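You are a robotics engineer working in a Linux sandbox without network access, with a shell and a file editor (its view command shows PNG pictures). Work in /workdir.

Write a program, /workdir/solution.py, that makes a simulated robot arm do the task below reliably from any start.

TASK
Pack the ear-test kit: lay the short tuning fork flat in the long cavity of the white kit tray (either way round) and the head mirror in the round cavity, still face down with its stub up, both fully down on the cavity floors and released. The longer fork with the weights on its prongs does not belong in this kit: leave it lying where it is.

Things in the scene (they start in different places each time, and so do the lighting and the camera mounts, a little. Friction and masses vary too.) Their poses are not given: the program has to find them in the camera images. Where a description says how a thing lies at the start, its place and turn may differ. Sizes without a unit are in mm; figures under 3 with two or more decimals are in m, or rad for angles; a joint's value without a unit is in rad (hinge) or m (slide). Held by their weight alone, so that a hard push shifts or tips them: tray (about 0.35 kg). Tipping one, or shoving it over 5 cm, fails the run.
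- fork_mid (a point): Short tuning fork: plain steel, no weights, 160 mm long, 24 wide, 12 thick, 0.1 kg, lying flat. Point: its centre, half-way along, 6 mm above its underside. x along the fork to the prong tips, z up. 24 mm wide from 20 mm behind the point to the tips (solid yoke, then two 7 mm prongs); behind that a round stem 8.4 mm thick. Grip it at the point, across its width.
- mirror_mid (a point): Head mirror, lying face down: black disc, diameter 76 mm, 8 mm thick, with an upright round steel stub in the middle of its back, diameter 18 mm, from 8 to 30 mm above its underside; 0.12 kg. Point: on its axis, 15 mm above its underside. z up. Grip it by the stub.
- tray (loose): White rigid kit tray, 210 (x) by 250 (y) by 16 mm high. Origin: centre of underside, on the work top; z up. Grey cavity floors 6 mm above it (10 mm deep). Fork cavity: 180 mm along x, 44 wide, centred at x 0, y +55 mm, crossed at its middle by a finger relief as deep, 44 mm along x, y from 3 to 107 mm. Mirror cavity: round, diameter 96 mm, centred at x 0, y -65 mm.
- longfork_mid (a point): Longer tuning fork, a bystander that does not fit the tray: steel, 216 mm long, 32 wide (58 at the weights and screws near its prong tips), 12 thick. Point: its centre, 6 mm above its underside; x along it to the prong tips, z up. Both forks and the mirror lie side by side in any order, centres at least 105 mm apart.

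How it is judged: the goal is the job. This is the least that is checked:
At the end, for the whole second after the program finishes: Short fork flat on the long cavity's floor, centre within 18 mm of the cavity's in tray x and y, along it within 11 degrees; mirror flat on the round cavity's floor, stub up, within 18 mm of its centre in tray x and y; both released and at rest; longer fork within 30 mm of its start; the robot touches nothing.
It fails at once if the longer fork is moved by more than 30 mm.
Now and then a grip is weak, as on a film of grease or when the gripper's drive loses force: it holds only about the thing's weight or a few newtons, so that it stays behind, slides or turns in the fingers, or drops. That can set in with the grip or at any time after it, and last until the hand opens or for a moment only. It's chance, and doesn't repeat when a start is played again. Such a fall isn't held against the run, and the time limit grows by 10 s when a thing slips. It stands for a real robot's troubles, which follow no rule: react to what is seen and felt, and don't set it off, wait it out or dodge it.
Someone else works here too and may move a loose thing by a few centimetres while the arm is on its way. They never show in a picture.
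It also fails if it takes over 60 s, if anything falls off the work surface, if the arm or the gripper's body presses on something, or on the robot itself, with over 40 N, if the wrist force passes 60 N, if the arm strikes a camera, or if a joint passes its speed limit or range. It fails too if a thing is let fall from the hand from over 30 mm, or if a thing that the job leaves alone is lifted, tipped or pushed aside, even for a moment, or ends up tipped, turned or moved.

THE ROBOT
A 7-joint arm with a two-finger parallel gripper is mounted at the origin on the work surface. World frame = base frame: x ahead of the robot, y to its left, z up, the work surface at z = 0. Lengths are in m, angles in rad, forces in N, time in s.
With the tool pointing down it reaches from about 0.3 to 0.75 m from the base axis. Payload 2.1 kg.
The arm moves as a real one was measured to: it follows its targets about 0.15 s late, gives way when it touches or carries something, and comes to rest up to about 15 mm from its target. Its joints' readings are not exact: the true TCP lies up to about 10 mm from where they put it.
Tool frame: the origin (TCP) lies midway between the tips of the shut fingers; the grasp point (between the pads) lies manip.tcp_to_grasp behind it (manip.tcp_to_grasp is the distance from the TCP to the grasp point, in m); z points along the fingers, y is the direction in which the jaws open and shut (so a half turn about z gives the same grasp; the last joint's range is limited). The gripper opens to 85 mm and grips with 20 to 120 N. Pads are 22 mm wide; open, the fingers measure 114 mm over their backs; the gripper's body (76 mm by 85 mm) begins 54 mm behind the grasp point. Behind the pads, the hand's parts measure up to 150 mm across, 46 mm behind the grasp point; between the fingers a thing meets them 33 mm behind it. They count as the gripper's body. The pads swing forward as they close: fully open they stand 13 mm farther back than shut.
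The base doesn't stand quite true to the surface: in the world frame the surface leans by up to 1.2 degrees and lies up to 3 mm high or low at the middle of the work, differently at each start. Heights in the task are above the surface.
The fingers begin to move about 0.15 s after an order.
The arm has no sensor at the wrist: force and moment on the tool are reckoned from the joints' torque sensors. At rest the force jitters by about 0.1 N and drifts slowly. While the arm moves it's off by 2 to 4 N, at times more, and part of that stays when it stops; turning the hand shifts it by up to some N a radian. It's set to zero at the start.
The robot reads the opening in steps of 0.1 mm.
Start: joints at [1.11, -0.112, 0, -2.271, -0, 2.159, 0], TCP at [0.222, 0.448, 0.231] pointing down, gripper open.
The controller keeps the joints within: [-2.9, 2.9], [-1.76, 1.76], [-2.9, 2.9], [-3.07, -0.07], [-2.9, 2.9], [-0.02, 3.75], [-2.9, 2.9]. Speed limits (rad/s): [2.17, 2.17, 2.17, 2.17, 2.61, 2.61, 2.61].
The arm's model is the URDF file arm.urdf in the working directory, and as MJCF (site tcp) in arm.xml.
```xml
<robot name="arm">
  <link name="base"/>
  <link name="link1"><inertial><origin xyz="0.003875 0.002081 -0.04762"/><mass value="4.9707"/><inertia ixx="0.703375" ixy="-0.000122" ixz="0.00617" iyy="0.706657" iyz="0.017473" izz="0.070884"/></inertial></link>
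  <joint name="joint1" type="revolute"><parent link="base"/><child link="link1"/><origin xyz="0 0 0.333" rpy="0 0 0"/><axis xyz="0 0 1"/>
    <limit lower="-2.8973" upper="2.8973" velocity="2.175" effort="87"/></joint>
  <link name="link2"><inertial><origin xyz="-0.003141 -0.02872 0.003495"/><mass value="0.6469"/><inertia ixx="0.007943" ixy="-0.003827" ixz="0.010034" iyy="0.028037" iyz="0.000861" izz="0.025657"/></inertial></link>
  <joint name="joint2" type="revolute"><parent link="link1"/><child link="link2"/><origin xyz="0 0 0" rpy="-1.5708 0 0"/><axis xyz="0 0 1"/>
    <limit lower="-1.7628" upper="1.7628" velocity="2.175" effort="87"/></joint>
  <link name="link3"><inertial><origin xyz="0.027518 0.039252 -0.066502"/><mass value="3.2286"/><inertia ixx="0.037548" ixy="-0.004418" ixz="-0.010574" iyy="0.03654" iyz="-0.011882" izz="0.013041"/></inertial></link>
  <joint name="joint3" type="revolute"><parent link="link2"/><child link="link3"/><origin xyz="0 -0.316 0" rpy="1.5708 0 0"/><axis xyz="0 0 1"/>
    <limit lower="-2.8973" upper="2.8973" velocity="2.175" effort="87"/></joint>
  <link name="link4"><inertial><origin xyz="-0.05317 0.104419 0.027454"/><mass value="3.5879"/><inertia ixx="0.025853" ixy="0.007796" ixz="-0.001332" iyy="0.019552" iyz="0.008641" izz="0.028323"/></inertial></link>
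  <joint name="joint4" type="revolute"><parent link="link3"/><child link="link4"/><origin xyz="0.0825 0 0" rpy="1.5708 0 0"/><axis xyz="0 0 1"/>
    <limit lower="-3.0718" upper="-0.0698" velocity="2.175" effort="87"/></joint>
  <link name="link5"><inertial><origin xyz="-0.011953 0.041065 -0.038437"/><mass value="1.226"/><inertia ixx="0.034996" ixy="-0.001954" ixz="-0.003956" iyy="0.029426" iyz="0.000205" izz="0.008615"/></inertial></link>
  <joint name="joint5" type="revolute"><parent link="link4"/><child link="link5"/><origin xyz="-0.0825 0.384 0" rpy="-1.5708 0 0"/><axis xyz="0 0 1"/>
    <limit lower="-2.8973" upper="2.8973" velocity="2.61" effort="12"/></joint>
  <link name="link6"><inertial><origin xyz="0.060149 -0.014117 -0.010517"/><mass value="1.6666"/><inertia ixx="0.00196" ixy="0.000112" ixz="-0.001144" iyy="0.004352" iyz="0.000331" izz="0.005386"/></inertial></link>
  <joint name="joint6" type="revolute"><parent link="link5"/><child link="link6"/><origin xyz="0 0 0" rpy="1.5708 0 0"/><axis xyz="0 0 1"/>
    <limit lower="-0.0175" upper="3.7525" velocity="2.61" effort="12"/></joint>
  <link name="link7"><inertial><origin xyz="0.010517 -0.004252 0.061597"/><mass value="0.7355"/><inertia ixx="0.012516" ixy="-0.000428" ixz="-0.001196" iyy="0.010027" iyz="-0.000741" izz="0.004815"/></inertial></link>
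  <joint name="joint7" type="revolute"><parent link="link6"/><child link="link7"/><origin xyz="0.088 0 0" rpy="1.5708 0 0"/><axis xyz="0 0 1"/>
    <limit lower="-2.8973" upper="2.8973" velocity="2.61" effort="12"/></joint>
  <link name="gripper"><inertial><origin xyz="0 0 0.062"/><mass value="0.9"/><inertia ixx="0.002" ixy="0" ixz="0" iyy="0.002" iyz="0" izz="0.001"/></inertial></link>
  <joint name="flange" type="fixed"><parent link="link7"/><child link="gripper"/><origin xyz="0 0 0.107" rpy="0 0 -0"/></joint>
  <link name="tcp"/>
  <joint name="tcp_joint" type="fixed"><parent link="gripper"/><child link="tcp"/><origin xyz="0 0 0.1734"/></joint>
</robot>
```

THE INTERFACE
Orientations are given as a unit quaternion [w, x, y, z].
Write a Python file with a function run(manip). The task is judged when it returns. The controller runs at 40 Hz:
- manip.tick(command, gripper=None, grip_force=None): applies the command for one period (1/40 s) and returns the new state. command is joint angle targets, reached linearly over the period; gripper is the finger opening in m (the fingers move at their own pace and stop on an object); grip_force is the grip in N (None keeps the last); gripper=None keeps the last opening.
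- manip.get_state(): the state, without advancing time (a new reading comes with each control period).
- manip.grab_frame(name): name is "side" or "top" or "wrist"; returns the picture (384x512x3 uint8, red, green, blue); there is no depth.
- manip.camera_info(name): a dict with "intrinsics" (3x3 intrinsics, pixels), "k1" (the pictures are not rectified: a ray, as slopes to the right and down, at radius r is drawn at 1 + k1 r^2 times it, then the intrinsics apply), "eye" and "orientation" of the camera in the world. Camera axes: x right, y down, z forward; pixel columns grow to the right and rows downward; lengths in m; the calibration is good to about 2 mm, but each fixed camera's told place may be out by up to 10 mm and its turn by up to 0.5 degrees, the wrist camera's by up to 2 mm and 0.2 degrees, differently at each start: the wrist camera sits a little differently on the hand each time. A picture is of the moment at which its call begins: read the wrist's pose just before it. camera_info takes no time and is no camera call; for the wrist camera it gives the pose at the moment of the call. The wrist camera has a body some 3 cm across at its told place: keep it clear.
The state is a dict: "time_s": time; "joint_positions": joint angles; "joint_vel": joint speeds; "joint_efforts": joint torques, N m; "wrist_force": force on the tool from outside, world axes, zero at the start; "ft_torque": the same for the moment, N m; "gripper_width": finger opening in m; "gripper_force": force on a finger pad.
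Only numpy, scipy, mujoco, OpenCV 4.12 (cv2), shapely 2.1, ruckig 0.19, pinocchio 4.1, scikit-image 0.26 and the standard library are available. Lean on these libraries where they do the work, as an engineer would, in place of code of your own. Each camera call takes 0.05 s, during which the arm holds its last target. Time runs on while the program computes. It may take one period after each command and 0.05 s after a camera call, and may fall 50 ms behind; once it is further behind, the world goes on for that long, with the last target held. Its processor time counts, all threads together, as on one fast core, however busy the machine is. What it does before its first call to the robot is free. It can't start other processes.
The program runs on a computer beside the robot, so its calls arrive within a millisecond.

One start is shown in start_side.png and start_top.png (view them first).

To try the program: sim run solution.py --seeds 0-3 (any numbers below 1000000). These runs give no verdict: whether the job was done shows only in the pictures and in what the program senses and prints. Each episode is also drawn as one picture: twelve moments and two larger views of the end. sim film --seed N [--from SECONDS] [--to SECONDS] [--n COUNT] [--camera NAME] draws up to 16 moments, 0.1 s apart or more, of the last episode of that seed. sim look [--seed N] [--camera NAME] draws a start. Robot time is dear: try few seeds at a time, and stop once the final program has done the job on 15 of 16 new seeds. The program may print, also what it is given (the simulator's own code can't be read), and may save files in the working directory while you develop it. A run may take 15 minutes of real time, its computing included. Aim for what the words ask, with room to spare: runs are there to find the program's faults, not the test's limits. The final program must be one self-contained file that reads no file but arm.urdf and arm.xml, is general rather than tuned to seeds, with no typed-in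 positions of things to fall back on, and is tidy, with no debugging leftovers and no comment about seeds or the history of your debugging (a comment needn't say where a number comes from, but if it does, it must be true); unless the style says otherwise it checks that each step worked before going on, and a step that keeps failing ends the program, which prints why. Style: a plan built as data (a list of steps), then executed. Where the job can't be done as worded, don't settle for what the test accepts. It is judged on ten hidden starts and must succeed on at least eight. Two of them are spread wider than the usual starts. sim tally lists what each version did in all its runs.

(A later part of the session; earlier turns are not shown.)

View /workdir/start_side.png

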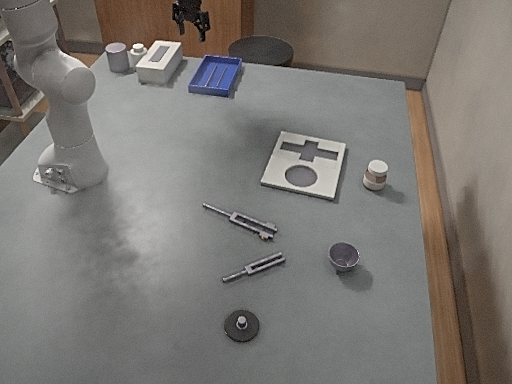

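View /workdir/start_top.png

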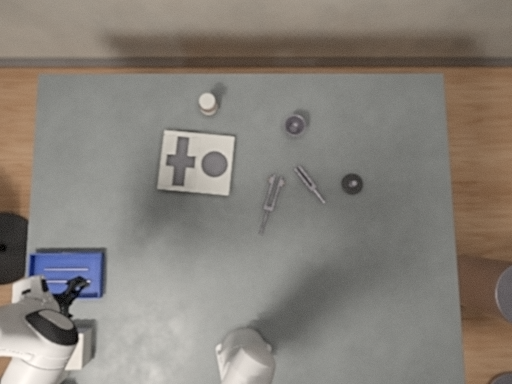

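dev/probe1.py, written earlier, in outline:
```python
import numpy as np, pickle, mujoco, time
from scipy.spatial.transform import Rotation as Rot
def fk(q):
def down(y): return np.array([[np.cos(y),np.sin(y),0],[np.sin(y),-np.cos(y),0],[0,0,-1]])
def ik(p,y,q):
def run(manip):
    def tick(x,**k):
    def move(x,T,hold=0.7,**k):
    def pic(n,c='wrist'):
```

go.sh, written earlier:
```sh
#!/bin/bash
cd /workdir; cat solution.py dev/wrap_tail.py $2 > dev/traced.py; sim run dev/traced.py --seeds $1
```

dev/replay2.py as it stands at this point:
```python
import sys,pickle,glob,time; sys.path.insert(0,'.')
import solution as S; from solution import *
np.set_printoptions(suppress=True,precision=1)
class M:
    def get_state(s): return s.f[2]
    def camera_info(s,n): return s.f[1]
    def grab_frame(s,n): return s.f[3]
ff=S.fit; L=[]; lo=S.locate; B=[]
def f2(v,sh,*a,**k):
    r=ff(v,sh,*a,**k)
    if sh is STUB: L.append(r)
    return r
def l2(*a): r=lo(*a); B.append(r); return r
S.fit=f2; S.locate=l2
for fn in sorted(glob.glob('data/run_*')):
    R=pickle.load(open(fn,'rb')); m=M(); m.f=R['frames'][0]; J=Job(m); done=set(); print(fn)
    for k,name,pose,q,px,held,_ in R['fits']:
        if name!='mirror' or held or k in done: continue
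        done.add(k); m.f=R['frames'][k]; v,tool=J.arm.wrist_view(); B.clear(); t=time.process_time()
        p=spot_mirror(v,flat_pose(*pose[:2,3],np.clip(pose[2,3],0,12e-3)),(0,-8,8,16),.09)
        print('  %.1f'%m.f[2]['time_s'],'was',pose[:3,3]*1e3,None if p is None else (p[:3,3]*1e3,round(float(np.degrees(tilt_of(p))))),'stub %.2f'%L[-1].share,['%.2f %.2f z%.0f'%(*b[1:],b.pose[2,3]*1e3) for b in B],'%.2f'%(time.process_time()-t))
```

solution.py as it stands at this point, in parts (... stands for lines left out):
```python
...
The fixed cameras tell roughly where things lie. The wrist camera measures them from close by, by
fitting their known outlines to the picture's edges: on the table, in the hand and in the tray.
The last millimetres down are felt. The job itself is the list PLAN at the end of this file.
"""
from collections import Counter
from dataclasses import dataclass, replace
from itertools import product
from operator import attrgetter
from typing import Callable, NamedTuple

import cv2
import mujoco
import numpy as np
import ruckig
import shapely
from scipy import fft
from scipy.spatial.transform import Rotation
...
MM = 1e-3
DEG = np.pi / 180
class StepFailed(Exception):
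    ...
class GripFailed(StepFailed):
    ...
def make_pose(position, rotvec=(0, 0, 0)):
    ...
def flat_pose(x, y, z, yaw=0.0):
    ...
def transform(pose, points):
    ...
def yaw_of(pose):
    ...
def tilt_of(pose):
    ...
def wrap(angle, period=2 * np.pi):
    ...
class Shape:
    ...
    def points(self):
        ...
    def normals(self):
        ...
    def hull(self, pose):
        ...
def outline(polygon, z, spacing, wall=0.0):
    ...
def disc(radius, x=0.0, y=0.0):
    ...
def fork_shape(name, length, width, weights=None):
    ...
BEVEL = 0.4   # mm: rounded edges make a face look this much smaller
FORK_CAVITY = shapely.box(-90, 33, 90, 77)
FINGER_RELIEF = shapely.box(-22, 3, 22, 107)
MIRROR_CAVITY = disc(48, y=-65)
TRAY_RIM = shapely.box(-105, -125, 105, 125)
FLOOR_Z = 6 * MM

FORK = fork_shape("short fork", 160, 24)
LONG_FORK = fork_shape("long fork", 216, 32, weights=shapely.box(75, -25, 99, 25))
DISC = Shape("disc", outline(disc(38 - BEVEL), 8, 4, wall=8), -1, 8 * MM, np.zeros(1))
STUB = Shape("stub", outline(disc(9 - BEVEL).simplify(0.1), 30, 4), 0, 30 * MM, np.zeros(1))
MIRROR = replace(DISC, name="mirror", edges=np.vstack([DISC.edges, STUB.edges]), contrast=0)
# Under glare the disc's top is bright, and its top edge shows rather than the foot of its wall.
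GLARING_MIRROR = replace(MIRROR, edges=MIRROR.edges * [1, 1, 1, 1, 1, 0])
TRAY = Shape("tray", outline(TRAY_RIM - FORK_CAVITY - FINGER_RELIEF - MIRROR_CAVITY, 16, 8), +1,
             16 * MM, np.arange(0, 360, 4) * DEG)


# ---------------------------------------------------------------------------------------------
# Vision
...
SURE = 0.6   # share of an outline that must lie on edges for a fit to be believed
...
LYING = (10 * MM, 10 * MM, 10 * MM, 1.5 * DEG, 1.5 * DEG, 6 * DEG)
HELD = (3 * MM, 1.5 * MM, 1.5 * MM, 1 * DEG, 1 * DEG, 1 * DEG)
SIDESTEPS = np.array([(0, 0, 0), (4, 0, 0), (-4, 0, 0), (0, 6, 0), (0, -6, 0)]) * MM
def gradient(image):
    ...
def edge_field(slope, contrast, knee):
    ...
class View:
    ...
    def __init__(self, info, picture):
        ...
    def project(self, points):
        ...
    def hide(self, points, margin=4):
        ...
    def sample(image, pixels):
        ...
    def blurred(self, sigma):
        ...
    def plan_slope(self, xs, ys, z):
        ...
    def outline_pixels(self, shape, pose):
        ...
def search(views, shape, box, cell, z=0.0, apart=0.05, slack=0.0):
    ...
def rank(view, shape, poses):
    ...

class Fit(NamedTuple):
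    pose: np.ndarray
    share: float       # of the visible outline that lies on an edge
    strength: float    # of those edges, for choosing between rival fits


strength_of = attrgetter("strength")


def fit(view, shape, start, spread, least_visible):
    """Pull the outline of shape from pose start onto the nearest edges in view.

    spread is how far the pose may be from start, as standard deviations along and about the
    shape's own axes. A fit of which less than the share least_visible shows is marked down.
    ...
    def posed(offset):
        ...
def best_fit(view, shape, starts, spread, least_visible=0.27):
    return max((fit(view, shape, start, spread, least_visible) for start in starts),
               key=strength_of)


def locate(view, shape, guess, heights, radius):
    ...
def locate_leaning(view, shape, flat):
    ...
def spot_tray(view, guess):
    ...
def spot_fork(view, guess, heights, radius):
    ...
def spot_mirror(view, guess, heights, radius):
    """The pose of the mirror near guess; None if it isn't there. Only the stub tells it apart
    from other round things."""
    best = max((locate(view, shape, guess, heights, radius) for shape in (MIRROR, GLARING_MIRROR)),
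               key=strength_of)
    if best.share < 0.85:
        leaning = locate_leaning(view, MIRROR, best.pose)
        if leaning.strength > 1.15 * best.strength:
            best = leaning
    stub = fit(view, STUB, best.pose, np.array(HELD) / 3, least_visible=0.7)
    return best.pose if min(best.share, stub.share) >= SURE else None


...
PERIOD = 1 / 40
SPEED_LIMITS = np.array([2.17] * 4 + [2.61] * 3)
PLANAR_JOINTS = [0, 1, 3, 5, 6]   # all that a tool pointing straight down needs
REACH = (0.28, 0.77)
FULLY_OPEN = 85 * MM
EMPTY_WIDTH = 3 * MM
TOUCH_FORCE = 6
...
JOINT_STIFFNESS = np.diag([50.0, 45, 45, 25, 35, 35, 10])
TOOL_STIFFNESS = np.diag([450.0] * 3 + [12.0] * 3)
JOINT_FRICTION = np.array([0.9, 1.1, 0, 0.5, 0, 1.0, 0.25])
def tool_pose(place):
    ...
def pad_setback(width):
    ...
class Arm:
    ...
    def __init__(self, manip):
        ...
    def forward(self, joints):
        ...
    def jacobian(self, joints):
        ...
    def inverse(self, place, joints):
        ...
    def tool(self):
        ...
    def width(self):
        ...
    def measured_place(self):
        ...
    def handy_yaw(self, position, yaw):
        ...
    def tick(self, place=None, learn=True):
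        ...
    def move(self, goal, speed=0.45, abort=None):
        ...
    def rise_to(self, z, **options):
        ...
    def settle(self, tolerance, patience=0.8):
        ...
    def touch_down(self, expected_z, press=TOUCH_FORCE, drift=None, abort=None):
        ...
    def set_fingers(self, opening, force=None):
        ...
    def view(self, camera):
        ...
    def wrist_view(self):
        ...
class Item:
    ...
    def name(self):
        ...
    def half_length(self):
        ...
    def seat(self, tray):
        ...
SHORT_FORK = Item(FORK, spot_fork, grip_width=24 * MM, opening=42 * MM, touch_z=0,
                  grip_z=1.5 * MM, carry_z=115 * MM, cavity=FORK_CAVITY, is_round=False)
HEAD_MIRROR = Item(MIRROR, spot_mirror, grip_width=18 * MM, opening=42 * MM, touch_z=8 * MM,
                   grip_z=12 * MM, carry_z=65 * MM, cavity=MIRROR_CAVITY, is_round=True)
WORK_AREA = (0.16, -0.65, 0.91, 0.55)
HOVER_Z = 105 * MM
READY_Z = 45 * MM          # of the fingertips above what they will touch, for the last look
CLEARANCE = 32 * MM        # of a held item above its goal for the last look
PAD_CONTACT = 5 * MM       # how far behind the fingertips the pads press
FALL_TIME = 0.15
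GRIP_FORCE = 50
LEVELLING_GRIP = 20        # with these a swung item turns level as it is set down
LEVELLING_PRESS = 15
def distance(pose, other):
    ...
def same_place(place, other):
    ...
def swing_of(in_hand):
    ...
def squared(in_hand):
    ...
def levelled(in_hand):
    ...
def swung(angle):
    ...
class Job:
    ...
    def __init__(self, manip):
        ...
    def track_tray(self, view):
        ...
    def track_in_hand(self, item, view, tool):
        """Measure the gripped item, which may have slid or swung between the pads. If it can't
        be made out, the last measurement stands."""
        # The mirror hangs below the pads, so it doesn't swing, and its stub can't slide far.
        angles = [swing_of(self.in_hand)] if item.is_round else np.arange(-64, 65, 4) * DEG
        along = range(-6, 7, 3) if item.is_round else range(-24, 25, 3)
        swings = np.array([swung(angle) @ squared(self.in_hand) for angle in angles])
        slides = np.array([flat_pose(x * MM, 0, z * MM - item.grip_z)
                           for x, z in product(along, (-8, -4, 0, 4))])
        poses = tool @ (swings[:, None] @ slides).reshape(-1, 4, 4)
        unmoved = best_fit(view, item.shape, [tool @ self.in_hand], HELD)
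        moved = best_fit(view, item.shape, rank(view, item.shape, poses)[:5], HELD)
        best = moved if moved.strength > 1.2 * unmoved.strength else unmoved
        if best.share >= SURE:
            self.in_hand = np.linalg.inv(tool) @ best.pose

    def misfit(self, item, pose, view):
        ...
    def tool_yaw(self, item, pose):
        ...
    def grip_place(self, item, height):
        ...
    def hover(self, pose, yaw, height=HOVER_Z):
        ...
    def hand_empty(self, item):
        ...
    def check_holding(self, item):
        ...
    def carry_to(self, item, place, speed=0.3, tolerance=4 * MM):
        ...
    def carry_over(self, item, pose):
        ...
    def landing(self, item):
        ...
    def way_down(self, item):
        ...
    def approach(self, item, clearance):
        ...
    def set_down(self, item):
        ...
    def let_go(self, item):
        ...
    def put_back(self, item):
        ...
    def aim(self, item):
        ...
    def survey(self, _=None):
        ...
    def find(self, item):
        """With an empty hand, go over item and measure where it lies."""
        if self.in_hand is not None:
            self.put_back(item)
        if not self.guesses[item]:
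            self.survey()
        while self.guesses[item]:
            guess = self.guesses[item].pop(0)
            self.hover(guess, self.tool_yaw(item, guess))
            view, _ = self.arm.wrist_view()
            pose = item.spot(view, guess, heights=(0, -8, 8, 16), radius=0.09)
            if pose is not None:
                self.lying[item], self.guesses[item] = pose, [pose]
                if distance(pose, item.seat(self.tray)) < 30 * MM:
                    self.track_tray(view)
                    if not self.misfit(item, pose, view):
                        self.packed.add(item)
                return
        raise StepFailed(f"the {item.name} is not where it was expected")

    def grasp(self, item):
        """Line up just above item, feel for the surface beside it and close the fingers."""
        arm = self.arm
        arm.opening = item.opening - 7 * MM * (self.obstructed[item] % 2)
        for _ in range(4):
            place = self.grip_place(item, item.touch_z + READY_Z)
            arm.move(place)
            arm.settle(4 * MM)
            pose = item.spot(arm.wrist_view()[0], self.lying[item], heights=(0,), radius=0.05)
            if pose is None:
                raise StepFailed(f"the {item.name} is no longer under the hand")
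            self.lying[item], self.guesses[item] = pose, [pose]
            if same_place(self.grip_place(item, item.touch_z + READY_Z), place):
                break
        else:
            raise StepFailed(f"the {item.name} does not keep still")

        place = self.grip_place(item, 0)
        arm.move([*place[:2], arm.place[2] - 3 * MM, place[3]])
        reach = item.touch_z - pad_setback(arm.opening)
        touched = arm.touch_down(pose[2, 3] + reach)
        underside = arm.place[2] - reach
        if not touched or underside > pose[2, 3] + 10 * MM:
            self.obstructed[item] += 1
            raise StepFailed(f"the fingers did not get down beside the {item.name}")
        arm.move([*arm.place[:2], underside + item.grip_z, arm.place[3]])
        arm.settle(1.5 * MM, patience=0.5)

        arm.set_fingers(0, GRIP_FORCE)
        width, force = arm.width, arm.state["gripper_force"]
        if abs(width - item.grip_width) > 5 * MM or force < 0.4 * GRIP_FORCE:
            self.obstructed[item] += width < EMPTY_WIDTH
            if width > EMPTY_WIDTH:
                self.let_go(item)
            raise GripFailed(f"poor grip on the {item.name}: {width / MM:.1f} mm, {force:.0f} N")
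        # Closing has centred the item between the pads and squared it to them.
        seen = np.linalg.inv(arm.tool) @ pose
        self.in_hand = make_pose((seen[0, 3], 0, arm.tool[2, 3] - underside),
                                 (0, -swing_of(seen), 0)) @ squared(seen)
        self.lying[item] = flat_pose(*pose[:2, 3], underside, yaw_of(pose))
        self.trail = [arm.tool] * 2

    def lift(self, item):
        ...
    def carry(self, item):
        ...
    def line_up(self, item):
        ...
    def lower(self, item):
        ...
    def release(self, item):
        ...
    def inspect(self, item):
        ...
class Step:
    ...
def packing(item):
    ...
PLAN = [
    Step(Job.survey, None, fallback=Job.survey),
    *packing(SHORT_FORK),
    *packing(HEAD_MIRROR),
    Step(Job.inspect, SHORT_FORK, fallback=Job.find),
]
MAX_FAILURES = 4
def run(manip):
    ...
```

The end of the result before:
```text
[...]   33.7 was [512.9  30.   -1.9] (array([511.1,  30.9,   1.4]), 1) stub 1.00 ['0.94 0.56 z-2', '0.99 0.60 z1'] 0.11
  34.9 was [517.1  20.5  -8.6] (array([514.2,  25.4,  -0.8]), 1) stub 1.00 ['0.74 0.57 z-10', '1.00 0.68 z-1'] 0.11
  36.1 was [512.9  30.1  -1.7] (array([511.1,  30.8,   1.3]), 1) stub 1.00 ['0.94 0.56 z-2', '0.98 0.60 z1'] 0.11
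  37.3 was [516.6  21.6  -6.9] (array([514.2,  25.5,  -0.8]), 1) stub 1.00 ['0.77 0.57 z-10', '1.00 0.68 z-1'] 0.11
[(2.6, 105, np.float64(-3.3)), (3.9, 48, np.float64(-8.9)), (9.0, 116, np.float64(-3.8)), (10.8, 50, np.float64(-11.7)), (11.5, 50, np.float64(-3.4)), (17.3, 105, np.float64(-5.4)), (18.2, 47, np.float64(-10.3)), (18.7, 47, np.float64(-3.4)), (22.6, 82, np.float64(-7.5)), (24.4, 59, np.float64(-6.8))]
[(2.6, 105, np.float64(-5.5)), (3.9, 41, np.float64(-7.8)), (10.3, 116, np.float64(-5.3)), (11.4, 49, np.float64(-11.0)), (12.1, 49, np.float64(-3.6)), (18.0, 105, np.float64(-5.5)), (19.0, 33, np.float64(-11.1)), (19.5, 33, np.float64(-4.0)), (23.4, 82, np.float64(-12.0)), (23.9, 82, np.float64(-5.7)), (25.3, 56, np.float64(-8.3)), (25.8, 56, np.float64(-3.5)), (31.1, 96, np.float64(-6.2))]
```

```bash
cd /workdir; python - <<'E'
s=open('solution.py').read()
def rep(a,b):
    global s
    assert s.count(a)==1,(s.count(a),a)
    s=s.replace(a,b)
rep('''# Under glare the disc's top is bright, and its top edge shows rather than the foot of its wall.
GLARING_MIRROR = replace(MIRROR, edges=MIRROR.edges * [1, 1, 1, 1, 1, 0])''','''# Under glare the disc's flat top is bright, and its edge shows rather than the foot of the wall.
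GLARING_MIRROR = replace(MIRROR, edges=np.vstack([outline(disc(37), 8, 4), STUB.edges]))''')
rep('''    best = max((locate(view, shape, guess, heights, radius) for shape in (MIRROR, GLARING_MIRROR)),
               key=strength_of)
''','''    best = clearly_better(locate(view, GLARING_MIRROR, guess, heights, radius),
                          locate(view, MIRROR, guess, heights, radius), 1.05)
''')
rep('''        leaning = locate_leaning(view, MIRROR, best.pose)
        if leaning.strength > 1.15 * best.strength:
            best = leaning
''','''        best = clearly_better(locate_leaning(view, MIRROR, best.pose), best, 1.15)
''')
rep('''strength_of = attrgetter("strength")
''','''def clearly_better(unusual, usual, factor):
    """The unusual fit if it beats the usual one by this factor, or else the usual one."""
    return unusual if unusual.strength > factor * usual.strength else usual
''')
rep('key=strength_of)','key=lambda result: result.strength)'); rep('from operator import attrgetter\n','')
rep('best = moved if moved.strength > 1.2 * unmoved.strength else unmoved','best = clearly_better(moved, unmoved, 1.2)')
rep('''                self.lying[item], self.guesses[item] = pose, [pose]
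                if distance''','''                self.lying[item], self.guesses[item] = pose, [pose, *self.guesses[item]]
                if distance''')
rep('''            self.lying[item], self.guesses[item] = pose, [pose]
            if same''','''            self.lying[item] = self.guesses[item][0] = pose
            if same''')
open('solution.py','w').write(s)
E
python dev/replay2.py | awk '{print}' | grep -v -e None | cut -c1-130 | tail -22; dev/go.sh 10 dev/hook_decoy.py | grep -v -e held -e 'seen tray'; dev/go.sh 15 | grep -v -e 'seen tray' -e held; python - <<'E'
import sys,pickle,glob,numpy as np; sys.path.insert(0,'dev')
from probe1 import fk
for fn in sorted(glob.glob('data/run_*'))[-2:]:
    T=pickle.load(open(fn,'rb'))['ticks']; e=np.array([fk(s['joint_positions'])[0][2]-x[2] for x,c,s in T]); z=np.array([x[2] for x,c,s in T])
    k=[i for i in range(1,len(z)-1) if e[i]<-.003 and e[i]<e[i-1] and e[i]<=e[i+1] and z[i]<=z[max(0,i-15):i+1].min()+1e-5]
    print([(round(T[i][2]['time_s'],1),round(z[i]*1e3),round(float(e[i])*1e3,1)) for i in k])
E
```

```text
  39.6 was [564.   -5.1  13. ] (array([567.5,   2.6,   9.9]), 20) stub 0.94 ['0.60 0.37 z12', '0.60 0.35 z13'] 0.17
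data/run_1799220861.pkl
  28.5 was [ 553.7 -124.8   -3.3] (array([ 553.8, -124.8,   -3.4]), 0) stub 1.00 ['0.91 0.60 z5', '0.98 0.63 z-3'] 0.11
  29.8 was [ 552.6 -124.    -2.2] (array([ 552.7, -124. ,   -2.3]), 0) stub 1.00 ['0.99 0.62 z2', '1.00 0.64 z-2'] 0.12
  38.0 was [568.6  -1.9   7.2] (array([567.8,  -0.3,   9.3]), 19) stub 0.97 ['0.67 0.37 z7', '0.58 0.36 z7'] 0.17
  39.7 was [566.5   2.4   9.8] (array([566.2,   1.9,   8.6]), 20) stub 0.88 ['0.74 0.41 z18', '0.69 0.39 z8'] 0.17
  49.7 was [547.1  78.5   8.6] (array([547.2,  78.4,   8.5]), 1) stub 1.00 ['0.95 0.63 z15', '0.96 0.63 z8'] 0.11
data/run_1799220908.pkl
data/run_1799220935.pkl
  17.4 was [ 621.5 -223.4    2.1] (array([ 620.9, -223.5,    4. ]), 1) stub 0.84 ['0.93 0.59 z4', '0.95 0.56 z2'] 0.12
  18.6 was [ 620.3 -222.3    3.2] (array([ 620.2, -222.3,    3.2]), 1) stub 0.88 ['0.90 0.54 z9', '0.95 0.57 z3'] 0.12
  28.8 was [649.4  37.    7.5] (array([649.5,  36.1,   6.7]), 1) stub 0.90 ['0.93 0.63 z7', '0.89 0.56 z8'] 0.11
data/run_1799220947.pkl
  18.1 was [ 648.9 -192.   -12.1] (array([ 644.5, -189. ,   -3. ]), 1) stub 0.97 ['0.98 0.60 z-3', '0.82 0.55 z-12'] 0.12
  19.4 was [ 645.6 -189.8   -8.5] (array([ 642.4, -187.2,   -2.9]), 1) stub 0.94 ['0.93 0.50 z-3', '0.94 0.52 z-3'] 0.12
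  30.1 was [517.3  20.3  -8.7] (array([512.9,  27.3,   3.3]), 1) stub 0.97 ['0.98 0.65 z3', '0.76 0.56 z-9'] 0.12
  31.3 was [512.8  30.1  -1.5] (array([509.6,  31.3,   4.3]), 1) stub 1.00 ['0.99 0.58 z4', '0.92 0.54 z-2'] 0.12
  32.5 was [517.3  20.4  -8.9] (array([513. ,  27.5,   3.3]), 1) stub 0.94 ['0.98 0.66 z3', '0.75 0.57 z-10'] 0.12
  33.7 was [512.9  30.   -1.9] (array([512.9,  30. ,  -1.9]), 2) stub 1.00 ['0.98 0.59 z5', '0.94 0.56 z-2'] 0.12
  34.9 was [517.1  20.5  -8.6] (array([512.9,  27.5,   3.4]), 1) stub 0.97 ['0.98 0.66 z3', '0.74 0.57 z-10'] 0.11
  36.1 was [512.9  30.1  -1.7] (array([512.9,  30.1,  -1.7]), 2) stub 1.00 ['0.99 0.59 z5', '0.94 0.56 z-2'] 0.12
  37.3 was [516.6  21.6  -6.9] (array([513. ,  27.4,   3.1]), 1) stub 1.00 ['0.99 0.66 z3', '0.77 0.57 z-10'] 0.12
seed 10: stopped at 0.62 s: the program stopped with an error, or used up its computing time (0.62 s, 0.42 s of it while the program computed)
  peaks (forces smoothed over 0.04 s; joint_speed as a share of its limit): {'wrist_N': 0.04, 'joint_speed': 0.0}
  printed:
    Traceback (most recent call last):
      File "/workdir/dev/traced.py", line 1067, in run
        try: _run(_Rec(manip))
             ~~~~^^^^^^^^^^^^^
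      File "/workdir/dev/traced.py", line 1012, in run
        step.action(job, step.item)
        ~~~~~~~~~~~^^^^^^^^^^^^^^^^
      File "/workdir/dev/traced.py", line 1075, in survey
        cups=[p for s,p in search(v,MIRROR_AFAR,WORK_AREA,.003,slack=.027)[1:] if p[0,3]>.7][:1]
                                    ^^^^^^^^^^^
    NameError: name 'MIRROR_AFAR' is not defined
    saved data/run_1799221039.pkl end 0.6
1 run
seed 15: ran (39.88 s, 3.23 s of it while the program computed)
  peaks (forces smoothed over 0.04 s; joint_speed as a share of its limit): {'wrist_N': 11.74, 'joint_speed': 0.56}
  printed:
       3.0 seen short fork q=0.86 s=0.63 [ 477.5 -159.1   -4.1] yaw -155.9 tilt 1.3 
       4.2 seen short fork q=0.89 s=0.60 [ 477.1 -158.7   -2.9] yaw -155.8 tilt 1.8 
       4.6-5.8 touch True dz=0.6 xyerr [-1.3  0.6]
       6.5-6.9 fingers 22.4 mm 51 N err [ 1.8 -0.5  0.7 -0.3]
       12.2-13.5 touch True dz=-2.1 xyerr [-0.3  0.9]
       13.5-13.9 fingers 42.0 mm 0 N err [-0.3  0.9  0.   0.5]
       16.3 seen short fork q=0.86 s=0.64 [537.5 150.    6.9] yaw 166.2 tilt 0.9 IN TRAY [-0.1  0.1 -4.1] yaw -1.8
       17.9 seen mirror q=0.98 s=0.60 [ 644.5 -189.1   -3.3] yaw -0.0 tilt 0.7 
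       18.0 seen mirror q=0.85 s=0.54 [ 649.1 -192.2  -12.6] yaw -0.0 tilt 1.9 
       19.6 seen mirror q=0.98 s=0.57 [ 643.3 -188.4   -3.4] yaw -0.0 tilt 1.2 
       19.6 seen mirror q=0.95 s=0.56 [ 645.4 -189.6   -7.7] yaw -0.0 tilt 1.5 
       19.9-21.1 touch True dz=6.7 xyerr [-3.   1.2]
       21.7-22.1 fingers 15.8 mm 49 N err [ 1.4 -0.1  1.5  0. ]
    23.1 s: carry failed: the mirror slipped out of the fingers
       24.5 seen mirror q=0.96 s=0.61 [ 646.1 -193.4   -3.2] yaw -0.0 tilt 1.2 
       24.6 seen mirror q=0.92 s=0.57 [ 650.2 -195.4  -11.2] yaw -0.0 tilt 2.1 
       26.2 seen mirror q=1.00 s=0.55 [ 644.9 -192.6   -3.4] yaw -0.0 tilt 1.1 
       26.3 seen mirror q=0.95 s=0.55 [ 644.3 -191.8   -2.6] yaw 0.0 tilt 0.9 
       26.6-28.0 touch True dz=1.7 xyerr [-0.6  0.1]
       28.6-29.1 fingers 15.9 mm 49 N err [ 1.5 -1.4  1.   0.4]
       33.6-35.0 touch True dz=-3.6 xyerr [ 0.4 -0.3]
       35.0-35.5 fingers 42.0 mm 0 N err [ 0.4 -0.3  0.  -0.5]
       37.6 seen mirror q=0.99 s=0.65 [513.2  27.9   2.9] yaw -12.0 tilt 0.9 IN TRAY [ 2.2 -4.  -7.5] yaw 0.0
       37.7 seen mirror q=0.79 s=0.55 [516.3  22.7  -6.1] yaw 0.0 tilt 0.8 IN TRAY [  6.1  -8.5 -16.6] yaw 12.0
       38.4 seen short fork q=0.86 s=0.64 [536.9 150.    6.8] yaw 166.2 tilt 0.9 IN TRAY [-0.2  0.1 -3.8] yaw -1.8
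    The short fork and the mirror were both seen lying in their cavities.
    saved data/run_1799221080.pkl end 38.6
seed 15 drawn, picture: /workdir/pics/film_33_15.png
1 run
[]
[(2.6, 105, -5.5), (10.2, 116, -5.2), (11.4, 48, -4.9), (17.7, 105, -5.4), (18.8, 50, -6.3), (25.4, 50, -6.3), (30.9, 82, -12.2), (31.5, 82, -5.8), (32.9, 55, -5.9)]
```

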